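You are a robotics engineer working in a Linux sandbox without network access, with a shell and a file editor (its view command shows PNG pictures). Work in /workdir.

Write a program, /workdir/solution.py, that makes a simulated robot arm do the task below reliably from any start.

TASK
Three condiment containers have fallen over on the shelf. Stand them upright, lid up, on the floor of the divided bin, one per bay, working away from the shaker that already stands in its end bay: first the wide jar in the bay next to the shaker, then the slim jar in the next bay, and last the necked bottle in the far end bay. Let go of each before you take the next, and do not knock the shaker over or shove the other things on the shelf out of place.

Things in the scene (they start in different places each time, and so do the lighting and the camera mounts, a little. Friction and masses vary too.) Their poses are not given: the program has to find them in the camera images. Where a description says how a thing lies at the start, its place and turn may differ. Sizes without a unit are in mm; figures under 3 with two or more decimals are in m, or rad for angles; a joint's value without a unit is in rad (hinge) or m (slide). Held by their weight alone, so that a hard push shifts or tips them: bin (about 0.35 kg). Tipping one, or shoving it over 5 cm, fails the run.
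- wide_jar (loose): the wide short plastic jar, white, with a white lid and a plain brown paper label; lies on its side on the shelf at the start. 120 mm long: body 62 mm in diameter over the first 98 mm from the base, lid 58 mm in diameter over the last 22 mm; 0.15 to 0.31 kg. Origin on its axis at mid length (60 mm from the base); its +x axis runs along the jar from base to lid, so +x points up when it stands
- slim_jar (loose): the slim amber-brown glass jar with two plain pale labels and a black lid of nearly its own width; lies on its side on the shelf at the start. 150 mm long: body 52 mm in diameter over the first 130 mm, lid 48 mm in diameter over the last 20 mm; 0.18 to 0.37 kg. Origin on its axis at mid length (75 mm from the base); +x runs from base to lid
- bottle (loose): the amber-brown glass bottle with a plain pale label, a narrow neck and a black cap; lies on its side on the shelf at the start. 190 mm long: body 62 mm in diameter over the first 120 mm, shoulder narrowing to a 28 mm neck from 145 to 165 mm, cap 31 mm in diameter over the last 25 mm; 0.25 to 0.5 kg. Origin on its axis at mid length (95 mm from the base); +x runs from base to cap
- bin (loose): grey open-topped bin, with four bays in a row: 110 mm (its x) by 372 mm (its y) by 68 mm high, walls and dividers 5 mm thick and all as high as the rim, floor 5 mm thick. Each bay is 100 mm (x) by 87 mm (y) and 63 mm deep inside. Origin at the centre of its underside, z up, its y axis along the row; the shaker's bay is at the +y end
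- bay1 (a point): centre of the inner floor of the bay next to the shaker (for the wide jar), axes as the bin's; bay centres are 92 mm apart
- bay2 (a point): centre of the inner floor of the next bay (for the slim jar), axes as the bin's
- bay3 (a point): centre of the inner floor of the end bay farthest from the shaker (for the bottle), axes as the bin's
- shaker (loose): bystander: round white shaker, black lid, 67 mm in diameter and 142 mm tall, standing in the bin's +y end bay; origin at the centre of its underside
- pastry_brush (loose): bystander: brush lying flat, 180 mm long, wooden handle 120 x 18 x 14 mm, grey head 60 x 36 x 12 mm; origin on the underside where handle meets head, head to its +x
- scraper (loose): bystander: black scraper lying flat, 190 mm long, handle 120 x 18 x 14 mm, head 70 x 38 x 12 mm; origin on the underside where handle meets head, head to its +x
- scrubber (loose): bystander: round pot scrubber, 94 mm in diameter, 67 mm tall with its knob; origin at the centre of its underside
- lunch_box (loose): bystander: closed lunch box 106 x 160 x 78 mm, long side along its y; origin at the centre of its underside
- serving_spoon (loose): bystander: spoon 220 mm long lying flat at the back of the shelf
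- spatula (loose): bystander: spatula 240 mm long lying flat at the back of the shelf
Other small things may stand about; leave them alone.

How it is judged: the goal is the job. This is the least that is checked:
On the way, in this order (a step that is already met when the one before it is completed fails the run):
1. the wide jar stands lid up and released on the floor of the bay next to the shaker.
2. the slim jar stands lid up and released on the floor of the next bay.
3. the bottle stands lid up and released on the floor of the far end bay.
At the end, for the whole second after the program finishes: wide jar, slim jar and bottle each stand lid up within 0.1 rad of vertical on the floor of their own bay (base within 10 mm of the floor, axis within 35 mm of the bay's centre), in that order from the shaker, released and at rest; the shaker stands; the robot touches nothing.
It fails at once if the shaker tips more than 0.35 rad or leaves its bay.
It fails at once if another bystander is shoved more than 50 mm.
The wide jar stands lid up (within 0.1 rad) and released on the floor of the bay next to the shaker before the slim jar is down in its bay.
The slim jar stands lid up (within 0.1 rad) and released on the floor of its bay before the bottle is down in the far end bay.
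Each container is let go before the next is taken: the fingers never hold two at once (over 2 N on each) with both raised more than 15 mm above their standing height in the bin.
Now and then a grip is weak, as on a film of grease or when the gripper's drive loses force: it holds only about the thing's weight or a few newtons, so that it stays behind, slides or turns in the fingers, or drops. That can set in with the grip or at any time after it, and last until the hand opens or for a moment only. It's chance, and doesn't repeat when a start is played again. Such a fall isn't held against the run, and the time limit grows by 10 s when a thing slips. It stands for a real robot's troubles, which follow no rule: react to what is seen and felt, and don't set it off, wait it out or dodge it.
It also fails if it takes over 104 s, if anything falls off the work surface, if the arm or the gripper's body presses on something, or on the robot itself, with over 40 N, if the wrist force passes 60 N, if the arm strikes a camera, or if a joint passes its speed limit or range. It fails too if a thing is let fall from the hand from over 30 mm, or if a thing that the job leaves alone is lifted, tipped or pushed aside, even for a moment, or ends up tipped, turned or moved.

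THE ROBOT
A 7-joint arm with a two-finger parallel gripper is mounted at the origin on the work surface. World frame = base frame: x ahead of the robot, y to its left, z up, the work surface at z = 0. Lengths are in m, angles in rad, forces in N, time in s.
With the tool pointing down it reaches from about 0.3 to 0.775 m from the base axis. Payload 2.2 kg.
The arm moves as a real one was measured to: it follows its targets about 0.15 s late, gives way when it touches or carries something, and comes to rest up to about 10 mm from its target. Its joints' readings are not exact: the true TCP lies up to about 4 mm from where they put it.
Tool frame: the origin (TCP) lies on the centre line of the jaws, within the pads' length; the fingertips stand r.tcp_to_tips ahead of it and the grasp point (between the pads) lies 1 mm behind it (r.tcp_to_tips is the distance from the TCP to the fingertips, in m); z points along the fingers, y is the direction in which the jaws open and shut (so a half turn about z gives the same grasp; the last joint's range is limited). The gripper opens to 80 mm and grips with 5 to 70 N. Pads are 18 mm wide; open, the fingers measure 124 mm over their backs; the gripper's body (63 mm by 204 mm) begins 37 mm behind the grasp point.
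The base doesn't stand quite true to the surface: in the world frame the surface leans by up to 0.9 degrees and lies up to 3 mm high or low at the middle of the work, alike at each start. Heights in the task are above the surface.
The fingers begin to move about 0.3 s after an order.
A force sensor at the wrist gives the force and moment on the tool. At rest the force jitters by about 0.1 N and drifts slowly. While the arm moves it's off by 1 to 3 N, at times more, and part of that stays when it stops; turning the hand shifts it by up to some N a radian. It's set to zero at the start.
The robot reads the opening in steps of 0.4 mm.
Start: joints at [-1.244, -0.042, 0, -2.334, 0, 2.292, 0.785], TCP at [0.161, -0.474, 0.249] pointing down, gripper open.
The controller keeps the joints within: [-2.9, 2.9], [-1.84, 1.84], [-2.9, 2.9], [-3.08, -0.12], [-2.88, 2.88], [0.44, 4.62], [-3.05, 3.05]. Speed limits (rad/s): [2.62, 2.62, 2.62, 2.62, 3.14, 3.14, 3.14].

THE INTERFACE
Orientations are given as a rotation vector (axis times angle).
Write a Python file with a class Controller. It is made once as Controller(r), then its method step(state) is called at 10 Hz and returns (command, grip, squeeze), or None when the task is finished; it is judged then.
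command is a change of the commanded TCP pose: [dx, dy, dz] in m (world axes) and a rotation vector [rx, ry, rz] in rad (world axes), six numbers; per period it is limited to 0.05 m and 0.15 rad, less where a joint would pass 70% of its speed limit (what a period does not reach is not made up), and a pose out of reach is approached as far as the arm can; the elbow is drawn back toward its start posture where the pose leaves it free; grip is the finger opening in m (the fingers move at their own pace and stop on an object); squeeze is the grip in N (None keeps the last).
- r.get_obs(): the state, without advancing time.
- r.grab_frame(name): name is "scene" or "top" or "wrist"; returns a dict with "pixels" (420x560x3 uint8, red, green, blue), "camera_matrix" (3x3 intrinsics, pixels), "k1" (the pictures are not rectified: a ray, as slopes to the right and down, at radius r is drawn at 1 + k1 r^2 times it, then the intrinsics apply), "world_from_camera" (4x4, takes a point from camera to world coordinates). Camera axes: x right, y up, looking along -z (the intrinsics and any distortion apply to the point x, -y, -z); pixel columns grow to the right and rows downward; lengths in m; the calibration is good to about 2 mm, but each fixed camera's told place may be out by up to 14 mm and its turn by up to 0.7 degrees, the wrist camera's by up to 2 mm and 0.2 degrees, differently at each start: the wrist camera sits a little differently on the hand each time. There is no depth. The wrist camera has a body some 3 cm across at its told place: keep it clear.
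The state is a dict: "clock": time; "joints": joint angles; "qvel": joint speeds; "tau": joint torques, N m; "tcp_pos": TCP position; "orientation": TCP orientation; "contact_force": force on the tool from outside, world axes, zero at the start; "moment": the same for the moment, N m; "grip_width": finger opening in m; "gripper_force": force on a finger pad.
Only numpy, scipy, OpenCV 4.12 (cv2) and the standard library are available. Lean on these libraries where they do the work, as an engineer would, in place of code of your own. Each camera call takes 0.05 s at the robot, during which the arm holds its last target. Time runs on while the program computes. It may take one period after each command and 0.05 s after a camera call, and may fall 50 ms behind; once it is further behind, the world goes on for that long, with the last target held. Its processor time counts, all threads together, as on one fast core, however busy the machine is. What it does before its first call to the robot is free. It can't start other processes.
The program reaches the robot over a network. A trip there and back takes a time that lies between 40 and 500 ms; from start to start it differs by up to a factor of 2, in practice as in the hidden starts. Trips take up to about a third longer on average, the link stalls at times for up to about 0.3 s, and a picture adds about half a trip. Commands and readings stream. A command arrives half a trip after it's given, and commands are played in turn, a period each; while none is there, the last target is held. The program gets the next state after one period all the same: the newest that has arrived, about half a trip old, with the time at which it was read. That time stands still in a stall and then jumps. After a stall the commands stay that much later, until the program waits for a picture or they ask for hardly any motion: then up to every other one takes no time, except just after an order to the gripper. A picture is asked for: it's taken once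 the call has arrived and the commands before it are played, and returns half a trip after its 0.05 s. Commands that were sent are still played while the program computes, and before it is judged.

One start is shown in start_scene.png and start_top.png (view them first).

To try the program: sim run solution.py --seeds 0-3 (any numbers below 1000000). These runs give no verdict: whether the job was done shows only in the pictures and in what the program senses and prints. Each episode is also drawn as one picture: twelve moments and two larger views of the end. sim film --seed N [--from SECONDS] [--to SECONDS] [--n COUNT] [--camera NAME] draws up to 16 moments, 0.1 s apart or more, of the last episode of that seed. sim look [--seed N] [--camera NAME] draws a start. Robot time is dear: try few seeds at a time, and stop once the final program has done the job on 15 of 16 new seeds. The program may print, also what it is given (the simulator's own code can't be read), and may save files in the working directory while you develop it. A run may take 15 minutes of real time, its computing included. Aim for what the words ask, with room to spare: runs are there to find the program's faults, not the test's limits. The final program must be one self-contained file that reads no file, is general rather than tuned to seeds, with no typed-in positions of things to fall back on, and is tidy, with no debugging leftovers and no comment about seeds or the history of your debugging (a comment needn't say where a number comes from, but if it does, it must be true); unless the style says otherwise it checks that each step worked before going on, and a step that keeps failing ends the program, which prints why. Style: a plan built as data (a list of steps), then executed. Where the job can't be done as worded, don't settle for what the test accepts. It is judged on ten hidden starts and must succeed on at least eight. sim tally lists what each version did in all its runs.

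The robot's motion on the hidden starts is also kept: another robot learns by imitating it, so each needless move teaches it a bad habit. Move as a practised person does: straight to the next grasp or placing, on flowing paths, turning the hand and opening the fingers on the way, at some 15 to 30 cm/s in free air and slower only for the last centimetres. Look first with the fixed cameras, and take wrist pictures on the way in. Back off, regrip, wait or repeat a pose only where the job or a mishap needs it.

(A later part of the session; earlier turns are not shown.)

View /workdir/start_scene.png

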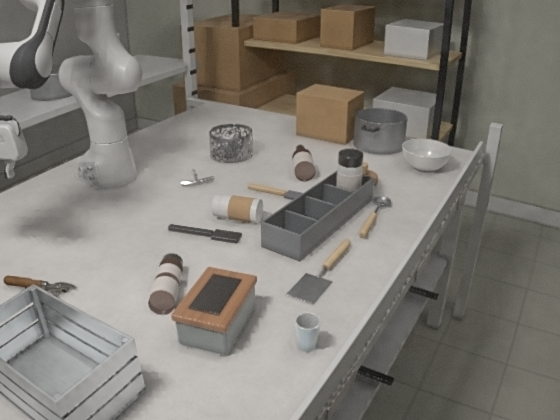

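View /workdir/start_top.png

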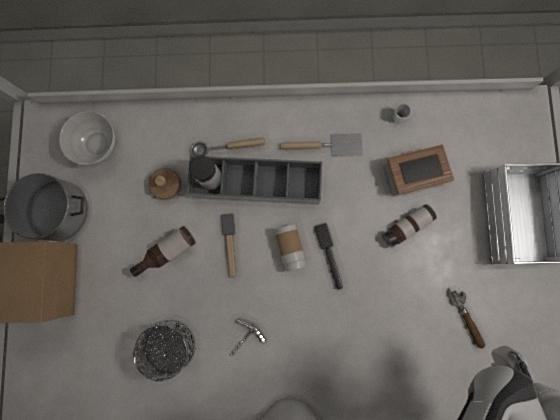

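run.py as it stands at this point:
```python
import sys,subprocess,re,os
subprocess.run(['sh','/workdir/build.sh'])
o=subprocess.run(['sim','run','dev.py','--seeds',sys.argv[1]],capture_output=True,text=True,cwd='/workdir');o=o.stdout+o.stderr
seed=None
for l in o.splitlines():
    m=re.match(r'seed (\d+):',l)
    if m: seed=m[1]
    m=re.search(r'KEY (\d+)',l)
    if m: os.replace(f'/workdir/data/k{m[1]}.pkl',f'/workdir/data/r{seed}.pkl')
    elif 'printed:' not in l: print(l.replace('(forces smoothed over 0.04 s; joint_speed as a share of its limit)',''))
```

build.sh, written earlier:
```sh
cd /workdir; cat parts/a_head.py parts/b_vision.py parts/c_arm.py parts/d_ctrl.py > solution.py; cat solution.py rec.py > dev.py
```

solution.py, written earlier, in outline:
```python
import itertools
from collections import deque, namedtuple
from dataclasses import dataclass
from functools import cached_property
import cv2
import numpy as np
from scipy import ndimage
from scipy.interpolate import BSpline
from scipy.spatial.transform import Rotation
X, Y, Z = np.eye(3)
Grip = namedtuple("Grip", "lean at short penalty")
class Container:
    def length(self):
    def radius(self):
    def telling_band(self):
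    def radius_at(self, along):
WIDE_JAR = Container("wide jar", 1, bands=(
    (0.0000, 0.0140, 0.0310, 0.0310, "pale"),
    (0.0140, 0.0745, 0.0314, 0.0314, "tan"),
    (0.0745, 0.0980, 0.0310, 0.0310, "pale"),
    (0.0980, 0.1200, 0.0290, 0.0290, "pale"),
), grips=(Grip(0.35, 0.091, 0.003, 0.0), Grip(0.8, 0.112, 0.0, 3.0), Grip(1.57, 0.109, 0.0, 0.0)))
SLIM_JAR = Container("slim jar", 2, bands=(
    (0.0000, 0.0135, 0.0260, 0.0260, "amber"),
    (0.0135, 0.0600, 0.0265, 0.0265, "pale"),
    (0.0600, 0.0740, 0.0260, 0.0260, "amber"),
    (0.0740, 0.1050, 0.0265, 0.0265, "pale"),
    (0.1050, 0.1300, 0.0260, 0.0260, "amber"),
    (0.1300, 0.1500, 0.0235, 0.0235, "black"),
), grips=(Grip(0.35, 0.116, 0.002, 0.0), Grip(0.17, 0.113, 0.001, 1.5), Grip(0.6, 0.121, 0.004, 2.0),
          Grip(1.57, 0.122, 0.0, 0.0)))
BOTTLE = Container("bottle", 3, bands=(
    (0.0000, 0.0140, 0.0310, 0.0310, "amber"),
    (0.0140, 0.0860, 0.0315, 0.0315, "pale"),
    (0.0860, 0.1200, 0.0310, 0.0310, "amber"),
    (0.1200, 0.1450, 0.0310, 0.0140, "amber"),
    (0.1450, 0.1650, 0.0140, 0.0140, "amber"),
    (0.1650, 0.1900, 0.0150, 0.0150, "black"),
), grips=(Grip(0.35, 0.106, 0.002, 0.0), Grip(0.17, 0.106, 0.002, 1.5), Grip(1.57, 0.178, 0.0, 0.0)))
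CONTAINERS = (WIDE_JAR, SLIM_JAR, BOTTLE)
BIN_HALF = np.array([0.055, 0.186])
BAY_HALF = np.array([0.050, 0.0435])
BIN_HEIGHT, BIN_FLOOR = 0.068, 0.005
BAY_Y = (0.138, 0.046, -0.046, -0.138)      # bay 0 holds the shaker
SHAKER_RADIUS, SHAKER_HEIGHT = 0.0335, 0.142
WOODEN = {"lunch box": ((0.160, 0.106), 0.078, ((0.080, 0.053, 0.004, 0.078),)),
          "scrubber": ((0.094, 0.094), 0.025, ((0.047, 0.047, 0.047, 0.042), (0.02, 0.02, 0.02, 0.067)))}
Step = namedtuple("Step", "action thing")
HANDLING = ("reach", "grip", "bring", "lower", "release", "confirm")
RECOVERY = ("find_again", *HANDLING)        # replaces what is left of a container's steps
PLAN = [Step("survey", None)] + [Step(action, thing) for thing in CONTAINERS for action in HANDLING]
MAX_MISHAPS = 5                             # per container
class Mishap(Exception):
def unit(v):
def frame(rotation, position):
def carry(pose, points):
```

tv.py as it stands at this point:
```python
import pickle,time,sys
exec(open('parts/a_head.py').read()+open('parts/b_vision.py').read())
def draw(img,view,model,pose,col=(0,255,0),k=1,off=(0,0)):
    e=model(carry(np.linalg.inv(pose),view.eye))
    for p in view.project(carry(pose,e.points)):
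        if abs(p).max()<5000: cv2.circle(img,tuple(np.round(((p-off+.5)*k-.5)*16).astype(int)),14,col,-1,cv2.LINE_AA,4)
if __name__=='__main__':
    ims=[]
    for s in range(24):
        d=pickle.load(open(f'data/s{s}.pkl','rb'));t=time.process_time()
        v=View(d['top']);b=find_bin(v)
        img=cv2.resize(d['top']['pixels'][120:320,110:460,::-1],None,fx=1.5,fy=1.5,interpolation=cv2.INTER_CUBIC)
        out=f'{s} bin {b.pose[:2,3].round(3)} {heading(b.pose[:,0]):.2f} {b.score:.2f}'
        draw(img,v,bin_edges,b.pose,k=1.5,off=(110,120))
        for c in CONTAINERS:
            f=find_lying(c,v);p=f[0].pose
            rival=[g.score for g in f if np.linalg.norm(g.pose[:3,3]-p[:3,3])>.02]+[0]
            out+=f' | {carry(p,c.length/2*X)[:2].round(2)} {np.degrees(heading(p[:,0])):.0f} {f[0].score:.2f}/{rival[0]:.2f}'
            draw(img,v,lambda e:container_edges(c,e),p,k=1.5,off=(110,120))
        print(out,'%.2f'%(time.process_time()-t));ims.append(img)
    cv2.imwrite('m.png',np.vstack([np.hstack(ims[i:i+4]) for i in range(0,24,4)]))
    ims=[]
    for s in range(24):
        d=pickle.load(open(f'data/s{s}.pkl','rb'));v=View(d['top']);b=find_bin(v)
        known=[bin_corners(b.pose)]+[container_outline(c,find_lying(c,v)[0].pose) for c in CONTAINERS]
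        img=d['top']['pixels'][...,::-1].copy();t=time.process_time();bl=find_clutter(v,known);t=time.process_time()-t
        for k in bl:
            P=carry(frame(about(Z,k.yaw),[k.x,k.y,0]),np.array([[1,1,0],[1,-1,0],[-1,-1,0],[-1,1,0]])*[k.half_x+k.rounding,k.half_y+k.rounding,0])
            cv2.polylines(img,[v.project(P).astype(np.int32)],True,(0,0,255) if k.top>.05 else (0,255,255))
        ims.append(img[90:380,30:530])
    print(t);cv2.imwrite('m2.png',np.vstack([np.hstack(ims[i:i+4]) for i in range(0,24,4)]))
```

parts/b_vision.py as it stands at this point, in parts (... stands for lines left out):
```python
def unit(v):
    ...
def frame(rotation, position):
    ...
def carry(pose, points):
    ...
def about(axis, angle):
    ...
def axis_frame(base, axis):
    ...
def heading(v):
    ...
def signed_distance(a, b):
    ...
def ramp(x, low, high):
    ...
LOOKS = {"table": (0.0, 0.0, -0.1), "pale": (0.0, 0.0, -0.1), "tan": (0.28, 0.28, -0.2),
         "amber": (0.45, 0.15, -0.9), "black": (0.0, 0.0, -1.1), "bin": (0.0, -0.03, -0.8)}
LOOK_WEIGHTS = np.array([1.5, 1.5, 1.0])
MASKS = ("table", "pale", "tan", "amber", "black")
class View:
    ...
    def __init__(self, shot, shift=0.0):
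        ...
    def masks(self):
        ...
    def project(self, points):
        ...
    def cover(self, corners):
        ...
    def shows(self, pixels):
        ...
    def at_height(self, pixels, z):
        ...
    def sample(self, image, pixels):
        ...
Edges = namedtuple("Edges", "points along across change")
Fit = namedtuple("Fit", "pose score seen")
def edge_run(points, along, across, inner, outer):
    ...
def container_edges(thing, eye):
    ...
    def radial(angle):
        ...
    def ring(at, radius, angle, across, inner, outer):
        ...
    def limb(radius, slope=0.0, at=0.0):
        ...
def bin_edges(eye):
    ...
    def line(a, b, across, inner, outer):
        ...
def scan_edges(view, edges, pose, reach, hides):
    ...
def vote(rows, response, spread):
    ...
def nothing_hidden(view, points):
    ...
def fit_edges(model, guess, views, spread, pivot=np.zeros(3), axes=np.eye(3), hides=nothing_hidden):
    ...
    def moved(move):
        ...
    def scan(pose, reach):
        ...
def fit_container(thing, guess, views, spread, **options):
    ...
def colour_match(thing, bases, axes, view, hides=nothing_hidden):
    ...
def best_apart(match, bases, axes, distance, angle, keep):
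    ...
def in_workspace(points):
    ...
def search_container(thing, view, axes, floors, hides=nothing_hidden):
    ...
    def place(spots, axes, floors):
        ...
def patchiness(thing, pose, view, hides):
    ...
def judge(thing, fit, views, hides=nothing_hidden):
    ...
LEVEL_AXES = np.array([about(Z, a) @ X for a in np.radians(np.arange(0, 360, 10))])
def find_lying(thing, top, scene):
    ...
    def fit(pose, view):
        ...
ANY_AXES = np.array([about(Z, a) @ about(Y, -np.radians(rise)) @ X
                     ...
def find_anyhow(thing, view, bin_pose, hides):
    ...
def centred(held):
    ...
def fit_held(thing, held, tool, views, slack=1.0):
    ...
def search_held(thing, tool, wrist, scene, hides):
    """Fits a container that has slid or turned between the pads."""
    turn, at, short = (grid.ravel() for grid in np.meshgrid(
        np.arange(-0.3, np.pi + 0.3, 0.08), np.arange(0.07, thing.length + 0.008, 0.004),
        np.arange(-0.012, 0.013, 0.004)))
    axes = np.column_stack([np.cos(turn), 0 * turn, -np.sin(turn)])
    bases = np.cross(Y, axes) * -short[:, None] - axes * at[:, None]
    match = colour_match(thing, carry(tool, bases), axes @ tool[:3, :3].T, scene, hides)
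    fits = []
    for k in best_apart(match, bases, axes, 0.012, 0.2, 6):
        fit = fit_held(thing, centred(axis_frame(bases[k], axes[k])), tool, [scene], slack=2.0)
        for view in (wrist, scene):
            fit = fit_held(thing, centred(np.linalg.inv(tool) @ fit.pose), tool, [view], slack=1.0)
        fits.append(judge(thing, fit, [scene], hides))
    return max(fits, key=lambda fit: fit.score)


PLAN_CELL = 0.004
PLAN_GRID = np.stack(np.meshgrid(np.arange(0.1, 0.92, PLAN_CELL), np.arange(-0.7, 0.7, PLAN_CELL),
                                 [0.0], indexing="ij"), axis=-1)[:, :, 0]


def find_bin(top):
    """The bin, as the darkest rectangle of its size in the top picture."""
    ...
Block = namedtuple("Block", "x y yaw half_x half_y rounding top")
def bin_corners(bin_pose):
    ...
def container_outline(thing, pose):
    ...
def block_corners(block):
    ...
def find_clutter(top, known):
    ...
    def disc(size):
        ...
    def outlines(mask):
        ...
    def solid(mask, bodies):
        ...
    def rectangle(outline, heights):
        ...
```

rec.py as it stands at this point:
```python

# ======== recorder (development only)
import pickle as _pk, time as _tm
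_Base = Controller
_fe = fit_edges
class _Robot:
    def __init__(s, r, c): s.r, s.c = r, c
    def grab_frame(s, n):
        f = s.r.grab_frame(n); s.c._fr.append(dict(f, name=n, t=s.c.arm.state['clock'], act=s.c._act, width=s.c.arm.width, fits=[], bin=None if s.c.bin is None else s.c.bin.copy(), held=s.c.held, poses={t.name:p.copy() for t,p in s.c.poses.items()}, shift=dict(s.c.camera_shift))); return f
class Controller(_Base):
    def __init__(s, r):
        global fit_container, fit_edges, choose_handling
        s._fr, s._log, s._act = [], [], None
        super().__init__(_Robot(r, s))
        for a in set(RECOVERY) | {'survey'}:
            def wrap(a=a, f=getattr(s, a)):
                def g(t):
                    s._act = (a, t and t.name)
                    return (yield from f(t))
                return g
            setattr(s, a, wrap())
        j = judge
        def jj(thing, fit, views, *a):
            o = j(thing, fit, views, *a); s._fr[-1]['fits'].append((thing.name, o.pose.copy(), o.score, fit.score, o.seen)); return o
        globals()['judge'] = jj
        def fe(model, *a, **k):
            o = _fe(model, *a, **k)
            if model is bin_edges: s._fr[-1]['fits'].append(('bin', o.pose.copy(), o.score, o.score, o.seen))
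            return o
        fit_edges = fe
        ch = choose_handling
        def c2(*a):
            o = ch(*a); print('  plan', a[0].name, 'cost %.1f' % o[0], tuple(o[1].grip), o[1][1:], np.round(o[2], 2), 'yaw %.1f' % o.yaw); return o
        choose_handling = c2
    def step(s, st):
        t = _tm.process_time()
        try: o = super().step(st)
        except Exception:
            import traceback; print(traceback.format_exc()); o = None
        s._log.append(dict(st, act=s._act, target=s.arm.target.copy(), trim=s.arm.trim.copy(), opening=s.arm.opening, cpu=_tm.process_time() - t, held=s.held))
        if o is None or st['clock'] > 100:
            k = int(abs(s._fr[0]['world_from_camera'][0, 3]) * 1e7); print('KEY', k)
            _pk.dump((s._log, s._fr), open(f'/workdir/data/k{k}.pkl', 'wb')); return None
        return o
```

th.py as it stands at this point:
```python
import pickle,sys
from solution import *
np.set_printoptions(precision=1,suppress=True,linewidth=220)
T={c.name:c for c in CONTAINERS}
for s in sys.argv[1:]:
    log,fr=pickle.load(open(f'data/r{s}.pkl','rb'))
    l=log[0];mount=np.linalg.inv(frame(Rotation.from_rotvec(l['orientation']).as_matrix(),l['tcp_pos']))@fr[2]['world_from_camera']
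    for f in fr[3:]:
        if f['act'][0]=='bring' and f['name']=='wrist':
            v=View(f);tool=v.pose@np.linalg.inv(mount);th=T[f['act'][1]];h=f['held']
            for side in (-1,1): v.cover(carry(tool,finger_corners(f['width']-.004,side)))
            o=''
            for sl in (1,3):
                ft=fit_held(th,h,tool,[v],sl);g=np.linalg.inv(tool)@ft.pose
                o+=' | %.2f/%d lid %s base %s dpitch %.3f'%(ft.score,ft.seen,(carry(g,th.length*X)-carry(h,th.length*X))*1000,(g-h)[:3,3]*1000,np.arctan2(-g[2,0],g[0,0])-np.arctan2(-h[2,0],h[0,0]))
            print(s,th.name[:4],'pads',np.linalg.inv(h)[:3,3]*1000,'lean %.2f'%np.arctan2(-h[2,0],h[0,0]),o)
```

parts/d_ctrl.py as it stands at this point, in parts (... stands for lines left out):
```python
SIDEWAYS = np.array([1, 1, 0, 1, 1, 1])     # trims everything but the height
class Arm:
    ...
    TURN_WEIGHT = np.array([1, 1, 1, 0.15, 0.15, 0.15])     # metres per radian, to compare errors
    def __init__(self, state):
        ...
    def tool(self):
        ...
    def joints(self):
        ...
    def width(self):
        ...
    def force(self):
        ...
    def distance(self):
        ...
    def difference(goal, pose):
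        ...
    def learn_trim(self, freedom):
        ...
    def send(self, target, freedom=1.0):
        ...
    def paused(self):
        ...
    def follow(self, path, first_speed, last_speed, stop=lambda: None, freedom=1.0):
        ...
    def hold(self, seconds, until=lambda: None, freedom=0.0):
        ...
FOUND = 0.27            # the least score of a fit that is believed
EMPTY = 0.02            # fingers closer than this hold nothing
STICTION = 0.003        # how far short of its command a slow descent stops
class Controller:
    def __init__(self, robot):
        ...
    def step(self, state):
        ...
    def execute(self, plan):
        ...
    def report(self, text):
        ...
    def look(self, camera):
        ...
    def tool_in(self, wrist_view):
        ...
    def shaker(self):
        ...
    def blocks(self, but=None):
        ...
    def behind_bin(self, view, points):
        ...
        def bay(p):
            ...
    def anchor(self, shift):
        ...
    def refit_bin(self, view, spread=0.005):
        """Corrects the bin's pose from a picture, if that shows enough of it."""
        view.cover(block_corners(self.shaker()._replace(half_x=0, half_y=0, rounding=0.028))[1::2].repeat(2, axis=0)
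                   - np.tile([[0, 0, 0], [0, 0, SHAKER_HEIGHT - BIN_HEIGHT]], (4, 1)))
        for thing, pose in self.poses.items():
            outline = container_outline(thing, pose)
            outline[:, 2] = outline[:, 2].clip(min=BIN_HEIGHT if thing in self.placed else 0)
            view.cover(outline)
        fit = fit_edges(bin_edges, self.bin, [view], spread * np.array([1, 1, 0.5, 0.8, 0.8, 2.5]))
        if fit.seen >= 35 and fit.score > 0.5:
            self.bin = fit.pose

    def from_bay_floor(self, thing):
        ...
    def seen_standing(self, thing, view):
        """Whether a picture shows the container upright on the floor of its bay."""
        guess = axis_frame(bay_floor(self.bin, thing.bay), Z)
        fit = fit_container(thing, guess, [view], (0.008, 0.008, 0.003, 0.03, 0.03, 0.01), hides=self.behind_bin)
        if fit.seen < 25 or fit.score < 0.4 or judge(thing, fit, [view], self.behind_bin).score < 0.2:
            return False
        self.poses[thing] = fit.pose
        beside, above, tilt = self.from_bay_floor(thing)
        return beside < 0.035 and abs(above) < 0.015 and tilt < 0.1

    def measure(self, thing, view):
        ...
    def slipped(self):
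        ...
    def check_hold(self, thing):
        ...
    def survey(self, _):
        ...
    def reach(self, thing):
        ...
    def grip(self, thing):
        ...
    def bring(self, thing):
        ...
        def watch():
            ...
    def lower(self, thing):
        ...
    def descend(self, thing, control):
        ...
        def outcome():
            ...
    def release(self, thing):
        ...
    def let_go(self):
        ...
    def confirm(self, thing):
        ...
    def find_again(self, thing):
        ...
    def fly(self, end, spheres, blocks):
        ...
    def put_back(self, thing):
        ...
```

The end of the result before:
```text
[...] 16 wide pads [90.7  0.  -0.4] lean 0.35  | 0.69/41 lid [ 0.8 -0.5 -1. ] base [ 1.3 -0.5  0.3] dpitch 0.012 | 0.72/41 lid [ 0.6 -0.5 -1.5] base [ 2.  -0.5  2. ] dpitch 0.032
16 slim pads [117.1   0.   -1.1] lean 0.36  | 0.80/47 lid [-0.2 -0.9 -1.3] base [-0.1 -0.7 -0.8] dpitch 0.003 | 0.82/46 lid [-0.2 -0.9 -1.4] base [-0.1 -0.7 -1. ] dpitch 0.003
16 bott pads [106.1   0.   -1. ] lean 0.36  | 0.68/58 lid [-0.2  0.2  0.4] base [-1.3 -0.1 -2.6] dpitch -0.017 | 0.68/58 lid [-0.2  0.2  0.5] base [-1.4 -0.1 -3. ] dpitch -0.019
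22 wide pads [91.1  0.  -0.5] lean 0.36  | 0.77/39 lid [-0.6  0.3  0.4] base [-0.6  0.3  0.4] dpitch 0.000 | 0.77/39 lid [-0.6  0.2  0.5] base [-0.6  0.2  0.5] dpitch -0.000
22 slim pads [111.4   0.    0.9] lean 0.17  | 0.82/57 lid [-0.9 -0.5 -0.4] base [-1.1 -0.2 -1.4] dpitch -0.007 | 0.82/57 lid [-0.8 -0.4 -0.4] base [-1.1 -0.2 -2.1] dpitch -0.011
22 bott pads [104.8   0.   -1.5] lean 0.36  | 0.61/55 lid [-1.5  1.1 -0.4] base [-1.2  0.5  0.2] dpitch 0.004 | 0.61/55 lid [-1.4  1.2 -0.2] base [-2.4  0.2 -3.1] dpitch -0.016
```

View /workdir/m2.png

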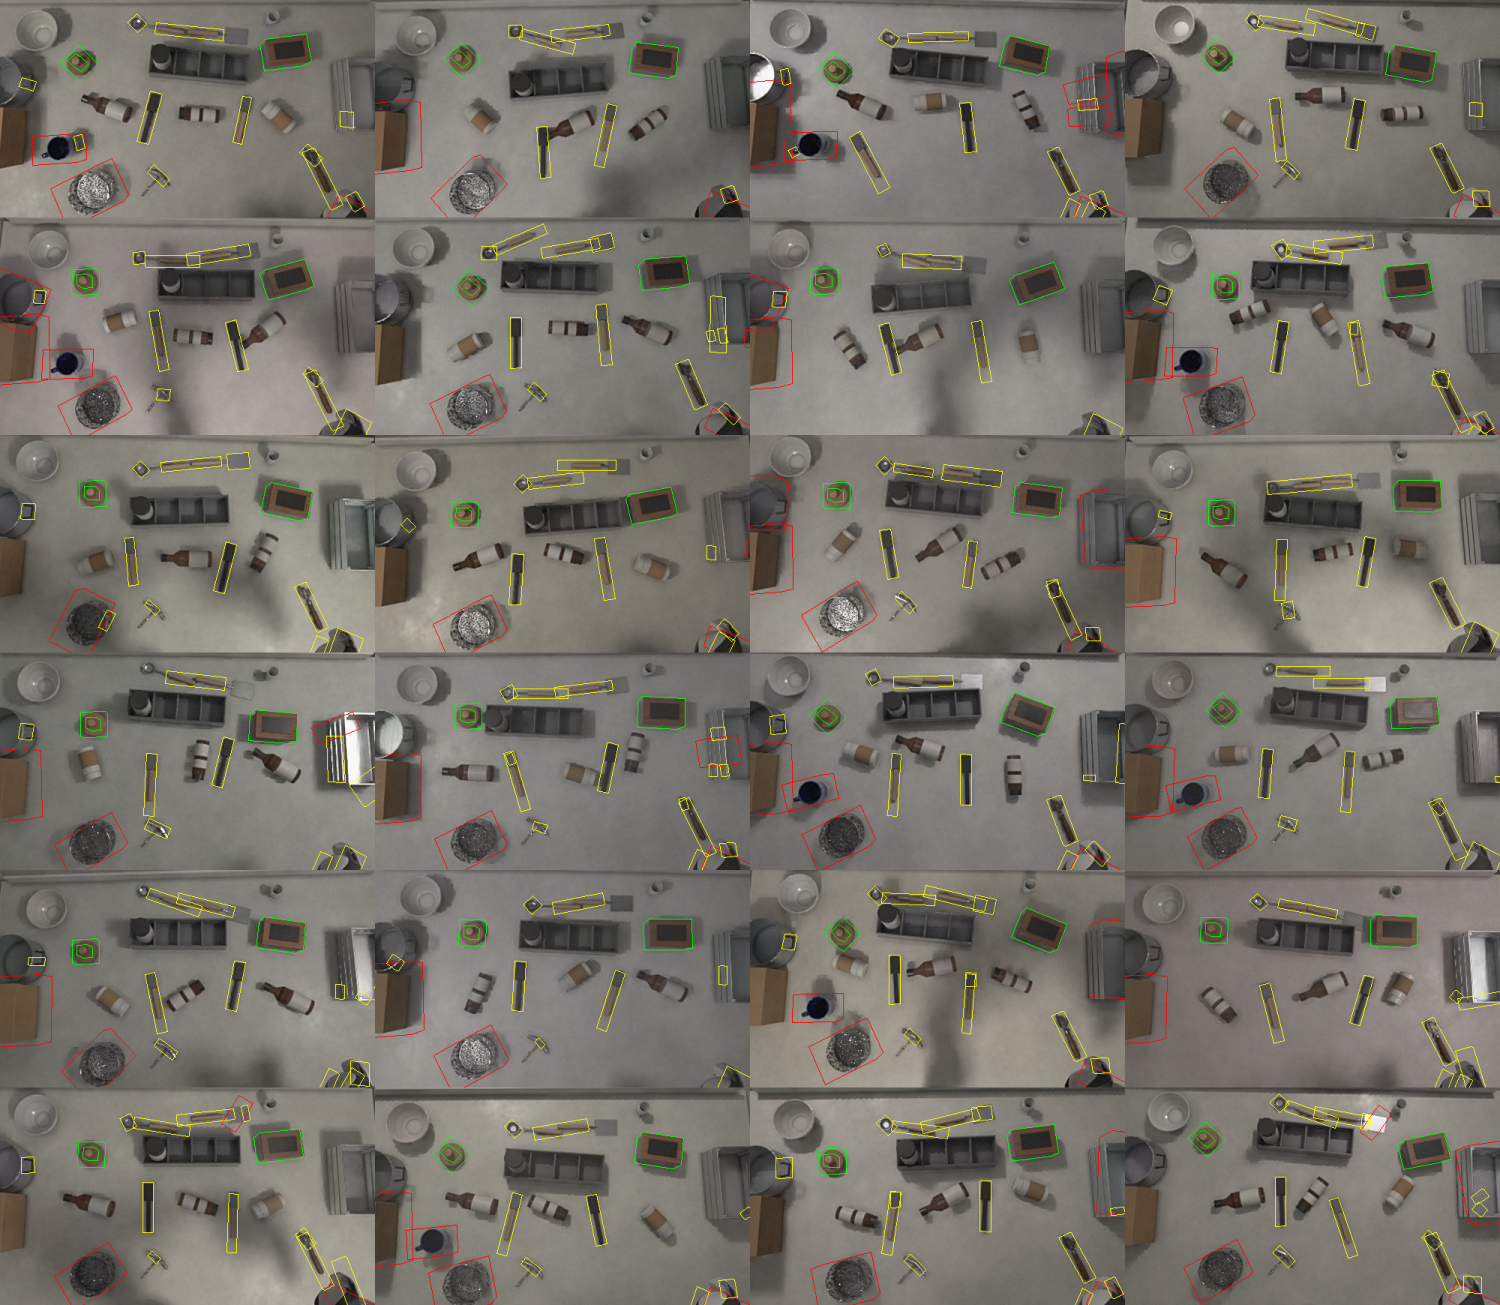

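```bash
cd /workdir; python3 - <<'E'
b=open('parts/b_vision.py').read()
i=b.index('        for view in (wrist, scene):');j=b.index('PLAN_CELL =')
b=b[:i]+'''        fits.append(judge(thing, fit, [scene], hides))
    best = max(fits, key=lambda fit: fit.score)
    close = fit_held(thing, centred(np.linalg.inv(tool) @ best.pose), tool, [wrist], slack=1.5)
    return best._replace(pose=close.pose) if close.score > 0.5 else best


'''+b[j:]
open('parts/b_vision.py','w').write(b)
r=open('rec.py').read()
r=r.replace("            _pk.dump((s._log, s._fr),","            s._log[-1]['end'] = {n: s.robot.r.grab_frame(n) for n in ('top', 'scene')}\n            _pk.dump((s._log, s._fr),")
open('rec.py','w').write(r)
E
sh build.sh; cat > ts.py <<'E'
import pickle,sys
from solution import *
T={c.name:c for c in CONTAINERS};c=Controller(None)
pos,neg=[],[]
for s in sys.argv[1:]:
    log,fr=pickle.load(open(f'data/r{s}.pkl','rb'));c.bin=fr[-1]['bin'];done=set()
    l=log[0];mount=np.linalg.inv(frame(Rotation.from_rotvec(l['orientation']).as_matrix(),l['tcp_pos']))@fr[2]['world_from_camera']
    for f in fr:
        v=View(f,fr[-1]['shift'][f['name']])
        if f['name']=='wrist':
            for side in (-1,1): v.cover(carry(v.pose@np.linalg.inv(mount),finger_corners(f['width']-.004,side)))
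        if f['act'][0]=='confirm': done.add(f['act'][1])
        for th in CONTAINERS:
            ft=fit_container(th,axis_frame(bay_floor(c.bin,th.bay),Z),[v],(.008,.008,.003,.03,.03,.01),hides=c.behind_bin)
            cm=colour_match(th,ft.pose[None,:3,3],ft.pose[None,:3,0],v,c.behind_bin)[0]
            o=(round(float(ft.score),2),round(float(cm),2),ft.seen,th.name[:4],f['name'],f['act'][0])
            if f['act']==('confirm',th.name): pos.append(o)
            elif th.name not in done and ft.seen>=25: neg.append(o)
print(*pos,sep='\n');print();print(*sorted(neg,key=lambda o:-o[0]*o[1])[:10],sep='\n')
E
python3 ts.py 3 12 16 22
```

```text
(0.67, 0.39, 87, 'wide', 'wrist', 'confirm')
(0.7, 0.6, 95, 'slim', 'wrist', 'confirm')
(0.75, 0.73, 130, 'bott', 'wrist', 'confirm')
(0.73, 0.57, 69, 'wide', 'wrist', 'confirm')
(0.83, 0.84, 88, 'slim', 'wrist', 'confirm')
(0.89, 0.86, 110, 'bott', 'wrist', 'confirm')
(0.65, 0.53, 87, 'wide', 'wrist', 'confirm')
(0.75, 0.7, 110, 'slim', 'wrist', 'confirm')
(0.82, 0.89, 118, 'bott', 'wrist', 'confirm')
(0.72, 0.38, 80, 'wide', 'wrist', 'confirm')
(0.79, 0.83, 93, 'slim', 'wrist', 'confirm')
(0.82, 0.82, 133, 'bott', 'wrist', 'confirm')

(0.41, 0.61, 68, 'wide', 'scene', 'survey')
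(0.37, 0.67, 26, 'slim', 'wrist', 'confirm')
(0.34, 0.7, 30, 'bott', 'wrist', 'confirm')
(0.28, 0.59, 38, 'slim', 'wrist', 'bring')
(0.28, 0.56, 57, 'bott', 'wrist', 'confirm')
(0.43, 0.32, 141, 'slim', 'top', 'survey')
(0.28, 0.44, 102, 'wide', 'top', 'survey')
(0.22, 0.5, 56, 'slim', 'wrist', 'bring')
(0.31, 0.35, 109, 'wide', 'top', 'survey')
(0.31, 0.33, 107, 'slim', 'scene', 'bring')
```

```bash
cd /workdir; python3 - <<'E'
d=open('parts/d_ctrl.py').read()
d=d.replace('''        if fit.seen < 25 or fit.score < 0.4 or judge(thing, fit, [view], self.behind_bin).score < 0.2:
            return False''','''        colours = colour_match(thing, fit.pose[None, :3, 3], fit.pose[None, :3, 0], view, self.behind_bin)[0]
        if fit.seen < 50 or fit.score < 0.5 or colours < 0.25:
            return False''').replace("fit.seen >= 35","fit.seen >= 25")
open('parts/d_ctrl.py','w').write(d)
E
cat > fin.py <<'E'
import pickle,sys
from solution import *
np.set_printoptions(precision=1,suppress=True,linewidth=220)
c=Controller(None);ims=[]
for s in sys.argv[1:]:
    log,fr=pickle.load(open(f'data/r{s}.pkl','rb'));e=log[-1]['end'];t0=View(fr[0]);t1=View(e['top'])
    b0=find_bin(t0).pose;b1=fit_edges(bin_edges,b0,[t1],(.003,.003,.0005,.001,.001,.01)).pose;c.bin=b1
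    sc=View(e['scene']);sc.pose[:3,3]+=b0[:3,3]-fit_edges(bin_edges,b0,[View(fr[1])],(.015,.015,.004,.005,.005,.012)).pose[:3,3]
    o=f'{s} bin moved {(b1-b0)[:2,3]*1000}'
    for th in CONTAINERS:
        f=fit_container(th,axis_frame(bay_floor(b1,th.bay),Z),[t1,sc],(.008,.008,.002,.003,.003,.01),hides=c.behind_bin)
        o+=f' | {(carry(np.linalg.inv(b1),f.pose[:3,3])-[0,BAY_Y[th.bay],.005])*1000} {f.score:.2f} {int(c.seen_standing(th,sc))}'
    print(o)
    a,b=(cv2.GaussianBlur(x['pixels'][...,::-1],(0,0),.8).astype(int) for x in (fr[0],e['top']))
    ims.append(np.hstack([e['top']['pixels'][90:340,100:480,::-1],np.clip(128+2*(b-a),0,255).astype(np.uint8)[90:340,100:480]]))
ims+=[ims[0]*0]*(len(ims)%2)
cv2.imwrite('m.png',np.vstack([np.hstack(ims[i:i+2]) for i in range(0,len(ims),2)]))
E
time python3 run.py 1,2,4-9; python3 summ.py 1 2 4 5 6 7 8 9 | grep -v '^   '; python3 fin.py 1 2 4 5 6 7 8 9
```

View /workdir/m.png

```text
seed 1: ran (31.81 s, 0.35 s of it while the program computed)
  peaks : {'wrist_N': 5.3, 'joint_speed': 0.56}
      plan wide jar cost 4.5 (0.35, 0.091, 0.003, 0.0) (0, 0) [0.49 0.35 0.03 0.83 0.   0.35] yaw 1.6
      plan slim jar cost 3.1 (0.35, 0.116, 0.002, 0.0) (0, 0.1) [ 0.42 -0.29  0.03  2.18  0.1   0.35] yaw 1.2
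      plan bottle cost 3.0 (0.35, 0.106, 0.002, 0.0) (0, 0.1) [ 0.44 -0.01  0.04  1.99  0.1   0.35] yaw 1.0
    29.9 s: all three containers stand in their bays
seed 2: ran (36.08 s, 0.33 s of it while the program computed)
  peaks : {'wrist_N': 4.78, 'joint_speed': 0.54}
      plan wide jar cost 4.4 (0.35, 0.091, 0.003, 0.0) (0, -0.2) [ 0.54  0.05  0.03  1.72 -0.2   0.35] yaw 1.2
      plan slim jar cost 4.8 (0.35, 0.116, 0.002, 0.0) (0, 0) [ 0.47 -0.38  0.03 -2.73  0.    0.35] yaw 1.0
      plan bottle cost 3.4 (0.35, 0.106, 0.002, 0.0) (0, 0.1) [0.53 0.29 0.03 1.17 0.1  0.35] yaw 0.8
    34.0 s: all three containers stand in their bays
seed 4: ran (36.49 s, 0.38 s of it while the program computed)
  peaks : {'wrist_N': 7.31, 'joint_speed': 0.54}
      plan wide jar cost 5.2 (0.35, 0.091, 0.003, 0.0) (0, 0) [ 0.53  0.24  0.03 -1.29  0.    0.35] yaw 1.4
      plan slim jar cost 5.2 (0.35, 0.116, 0.002, 0.0) (0, 0.1) [ 0.46 -0.05  0.03 -1.67  0.1   0.35] yaw 1.0
      plan bottle cost 2.9 (0.35, 0.106, 0.002, 0.0) (0, 0) [ 0.48 -0.26  0.03  2.22 -0.    0.35] yaw 0.6
    34.4 s: all three containers stand in their bays
seed 5: ran (35.17 s, 0.43 s of it while the program computed)
  peaks : {'wrist_N': 4.95, 'joint_speed': 0.55}
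      plan wide jar cost 3.6 (0.35, 0.091, 0.003, 0.0) (0, 0) [ 0.41  0.39  0.03  2.08 -0.    0.35] yaw 1.2
      plan slim jar cost 4.7 (0.35, 0.116, 0.002, 0.0) (0, 0) [ 0.49 -0.07  0.03 -1.67 -0.    0.35] yaw 1.2
      plan bottle cost 2.3 (0.35, 0.106, 0.002, 0.0) (0, 0) [ 0.49 -0.31  0.03  1.16 -0.    0.35] yaw 0.8
    33.1 s: all three containers stand in their bays
seed 6: ran (34.37 s, 0.33 s of it while the program computed)
  peaks : {'wrist_N': 6.29, 'joint_speed': 0.53}
      plan wide jar cost 4.4 (0.35, 0.091, 0.003, 0.0) (0, 0) [ 0.4  -0.37  0.03 -2.93  0.    0.35] yaw 1.4
      plan slim jar cost 4.3 (0.17, 0.113, 0.001, 1.5) (0, 0) [0.39 0.3  0.03 3.81 0.   0.17] yaw 1.2
      plan bottle cost 3.0 (0.35, 0.106, 0.002, 0.0) (0, 0.1) [0.45 0.07 0.04 2.03 0.1  0.35] yaw 1.0
    32.4 s: all three containers stand in their bays
seed 7: ran (33.44 s, 0.5 s of it while the program computed)
  peaks : {'wrist_N': 6.64, 'joint_speed': 0.56}
      plan wide jar cost 5.0 (0.35, 0.091, 0.003, 0.0) (0, 0) [ 0.5  -0.06  0.03 -2.48  0.    0.35] yaw 1.2
      plan slim jar cost 3.0 (0.35, 0.116, 0.002, 0.0) (0, -0.1) [ 0.54  0.29  0.03  1.98 -0.1   0.35] yaw 1.0
      plan bottle cost 2.3 (0.35, 0.106, 0.002, 0.0) (0, 0) [ 0.5  -0.33  0.03  1.24  0.    0.35] yaw 0.8
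    31.3 s: all three containers stand in their bays
seed 8: ran (35.63 s, 0.4 s of it while the program computed)
  peaks : {'wrist_N': 5.62, 'joint_speed': 0.54}
      plan wide jar cost 9.4 (0.35, 0.091, 0.003, 0.0) (0, 0.32) [0.42 0.35 0.03 1.93 0.32 0.35] yaw 1.4
    10.1 s: the wide jar has moved in the fingers
      plan slim jar cost 2.8 (0.35, 0.116, 0.002, 0.0) (0, 0) [ 0.44 -0.3   0.03  2.65 -0.    0.35] yaw 1.2
      plan bottle cost 2.8 (0.35, 0.106, 0.002, 0.0) (0, 0.1) [ 0.45 -0.01  0.03  1.57  0.1   0.35] yaw 1.0
    33.4 s: all three containers stand in their bays
seed 9: ran (35.23 s, 0.34 s of it while the program computed)
  peaks : {'wrist_N': 5.78, 'joint_speed': 0.53}
      plan wide jar cost 3.0 (0.35, 0.091, 0.003, 0.0) (0, 0) [ 0.43 -0.31  0.03  1.18 -0.    0.35] yaw 1.4
      plan slim jar cost 6.0 (0.35, 0.116, 0.002, 0.0) (0, 0.1) [ 0.46 -0.05  0.03 -1.87  0.1   0.35] yaw 1.2
      plan bottle cost 3.1 (0.35, 0.106, 0.002, 0.0) (0, 0) [ 0.46  0.33  0.03  1.89 -0.    0.35] yaw 0.8
    33.3 s: all three containers stand in their bays
seed 1 drawn, picture: /workdir/pics/film_41_1.png
seed 2 drawn, picture: /workdir/pics/film_41_2.png
seed 4 drawn, picture: /workdir/pics/film_41_4.png
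seed 5 drawn, picture: /workdir/pics/film_41_5.png
seed 6 drawn, picture: /workdir/pics/film_41_6.png
seed 7 drawn, picture: /workdir/pics/film_41_7.png
seed 8 drawn, picture: /workdir/pics/film_41_8.png
seed 9 drawn, picture: /workdir/pics/film_41_9.png
8 run
== seed 1
 6.6 grasp wide e [-1. -0.  2.] [ 0.2  0.1 -0.2] dF [ 0.1 -0.2  1.2] w 65.0 | place [ 1.4  8.6 -4.6] tilt 0.019 dFz 5.6
 16.1 grasp slim e [-2.2  1.2 -0.1] [ 0.4  0.2 -0.3] dF [0.3 0.  1.1] w 53.7 | place [ 5.1 -0.8 -3.4] tilt 0.024 dFz 5.9
 24.8 grasp bott e [-1.7 -0.1 -0.2] [ 0.2  0.2 -0.1] dF [ 0.4  0.6 -0.6] w 66.9 | place [ 3.1  1.2 -3. ] tilt 0.017 dFz 4.9
  room 0.47 trim max [ 9.5  7.2  3.5 44.7 26.6 27.9]
== seed 2
 5.7 grasp wide e [-1.8 -0.   0.6] [ 0.2  0.4 -0.5] dF [-1.   1.  -0.6] w 65.0 | place [-4.8  2.4  1.1] tilt 0.018 dFz 6.8
 17.2 grasp slim e [-1.5  1.2  0.2] [-0.1  0.7  0.1] dF [ 0.3 -0.4  1.5] w 55.9 | place [2.1 2.6 1.9] tilt 0.019 dFz 3.5
 28.5 grasp bott e [-1.4  0.2  1.6] [0.8 0.7 0.5] dF [ 0.4 -0.4  1.2] w 65.8 | place [2.8 1.8 3. ] tilt 0.014 dFz 7.3
  room 0.57 trim max [ 8.9  6.   3.6 39.2 33.1 37.8]
== seed 4
 6.4 grasp wide e [-1.4  0.4 -0.2] [ 0.2  0.  -0.1] dF [ 0.5 -0.5  0.9] w 67.7 | place [-9.9  8.  -0. ] tilt 0.021 dFz 3.6
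 18.7 grasp slim e [-2.2  0.2 -0.4] [-0.3  0.4  0.3] dF [-1.5 -1.   0.3] w 56.7 | place [6.1 4.5 0.6] tilt 0.022 dFz 7.5
 29.2 grasp bott e [-3.2  1.   1.1] [0.  0.3 0.7] dF [ 1.5  0.4 -0.3] w 69.2 | place [ 3.5 -1.7  1.7] tilt 0.012 dFz 9.2
  room 0.55 trim max [10.7  8.6  5.8 42.6 28.5 28.1]
== seed 5
 7.3 grasp wide e [-1.2 -1.3  1. ] [-0.   0.8  0.8] dF [ 0.6 -0.3  1.8] w 65.8 | place [-2.6  2.2 -2. ] tilt 0.018 dFz 5.7
 17.9 grasp slim e [-2.  -0.3 -0.4] [-0.5  0.5  0.5] dF [-0.2 -0.3 -0.1] w 57.8 | place [ 3.2 -0.1 -0.8] tilt 0.009 dFz 5.7
 28.3 grasp bott e [-1.3  1.1 -0.2] [ 0.4 -0.1 -0.2] dF [-0.6 -0.1  0.5] w 65.8 | place [ 3.7  0.9 -0.6] tilt 0.018 dFz 5.2
  room 0.62 trim max [11.2  7.6  3.7 33.3 34.  35.5]
== seed 6
 4.6 grasp wide e [-1.3  1.   0.5] [-0.2  0.4  0.6] dF [ 0.7 -0.6 -0.9] w 68.4 | place [ 5.4  2.6 -6.9] tilt 0.014 dFz 4.7
 17.3 grasp slim e [-0.8 -1.5  0.6] [-0.   0.1  0.8] dF [-0.5  1.5  1.8] w 55.9 | place [ 6.9  2.5 -5.7] tilt 0.013 dFz 6.6
 27.2 grasp bott e [-1.7 -0.3 -0.3] [ 0.2  0.3 -0.2] dF [-1.4 -1.3  0.7] w 69.9 | place [ 3.6  1.5 -4.8] tilt 0.018 dFz 4.3
  room 0.47 trim max [ 8.7  8.9  3.3 31.9 28.  29. ]
== seed 7
 5.7 grasp wide e [-4.1  0.9  0.7] [ 0.1  0.4 -0.8] dF [0.1 0.3 0.1] w 69.2 | place [ 2.8 -0.3 -0.9] tilt 0.023 dFz 9.1
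 17.6 grasp slim e [-2.2 -0.7 -0.2] [0.4 0.9 0.2] dF [-0.8  0.5  0.4] w 59.3 | place [5.2 1.4 1.5] tilt 0.009 dFz 8.1
 26.3 grasp bott e [-1.   0.8  0.3] [ 0.3  0.  -0.2] dF [-0.6 -1.3  1.6] w 68.4 | place [5.1 0.9 0.8] tilt 0.021 dFz 10.1
  room 0.52 trim max [11.6  7.1  4.1 33.8 33.9 29.8]
== seed 8
 8.2 grasp wide e [-1.4 -1.2  1.6] [0.2 0.1 0.2] dF [-1.5 -0.4  0.5] w 64.3 | place [ 0.6  2.4 -4.1] tilt 0.028 dFz 7.8
 19.1 grasp slim e [-1.3  1.6  1.3] [ 0.1  0.1 -0.7] dF [-0.6  0.2 -0.6] w 55.2 | place [ 6.4  0.9 -3.9] tilt 0.021 dFz 6.7
 28.4 grasp bott e [-1.7  0.4 -0.7] [ 0.5  0.3 -0.2] dF [-2.7 -1.   1. ] w 62.0 | place [ 3.3  1.2 -3.6] tilt 0.015 dFz 5.3
  room 0.42 trim max [ 9.5  5.6  4.6 46.1 28.6 35.5]
== seed 9
 4.9 grasp wide e [-1.5  1.5 -0.4] [ 0.6 -0.  -0.5] dF [0.3 2.5 1.1] w 65.8 | place [ 1.4  1.4 -2.2] tilt 0.013 dFz 7.4
 15.7 grasp slim e [-1.9  0.2 -0.1] [-0.1  0.3  0.2] dF [-0.8  0.1  0.7] w 55.2 | place [-0.7  2.2  0. ] tilt 0.018 dFz 6.1
 27.6 grasp bott e [-2.  -1.4  1.5] [0.4 0.9 0.9] dF [ 0.1 -0.2 -0.3] w 65.8 | place [5.1 0.4 0.5] tilt 0.020 dFz 4.8
  room 0.47 trim max [ 8.9  6.7  4.2 41.9 32.9 34.5]
1 bin moved [0.3 0.4] | [1.6 3.7 0.9] 0.49 0 | [ 5.8 -2.6  4.1] 0.52 1 | [3.8 0.9 2.2] 0.61 1
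2 bin moved [ 0.3 -1.2] | [ 1.7 -4.1  1.1] 0.48 0 | [9.7 1.7 4.9] 0.49 1 | [12.7  1.   2.4] 0.56 1
4 bin moved [ 0.4 -1.5] | [-7.8  6.6  1. ] 0.44 0 | [ 8.9 16.7  1.8] 0.57 1 | [ 9.  -3.5  3.3] 0.57 1
5 bin moved [ 0.1 -1.2] | [ 0.2 -4.6  0.8] 0.50 0 | [9.5 1.8 4.2] 0.54 1 | [ 4.9 -7.   2.3] 0.53 1
6 bin moved [1.4 0.4] | [ 4.9 -1.5  1.1] 0.48 0 | [ 5.7 -0.   4.1] 0.51 1 | [ 3.5 -2.8  3.4] 0.53 1
7 bin moved [ 0.8 -0.5] | [ 7.1 -7.1  1.3] 0.45 0 | [12.6 11.3  4.6] 0.43 1 | [11.5 -4.5  3.8] 0.45 1
8 bin moved [-0.   0.1] | [12.1 -0.7 -0.9] 0.49 0 | [ 8.5 -7.6  2. ] 0.57 1 | [ 4.7 -1.1 -0.5] 0.60 1
9 bin moved [ 0.  -1.2] | [ 3.9 -2.8  1.6] 0.46 0 | [6.4 3.5 5.6] 0.52 1 | [11.4 -3.3  2.8] 0.56 1

real	1m36.680s
user	0m0.072s
sys	0m0.001s
```

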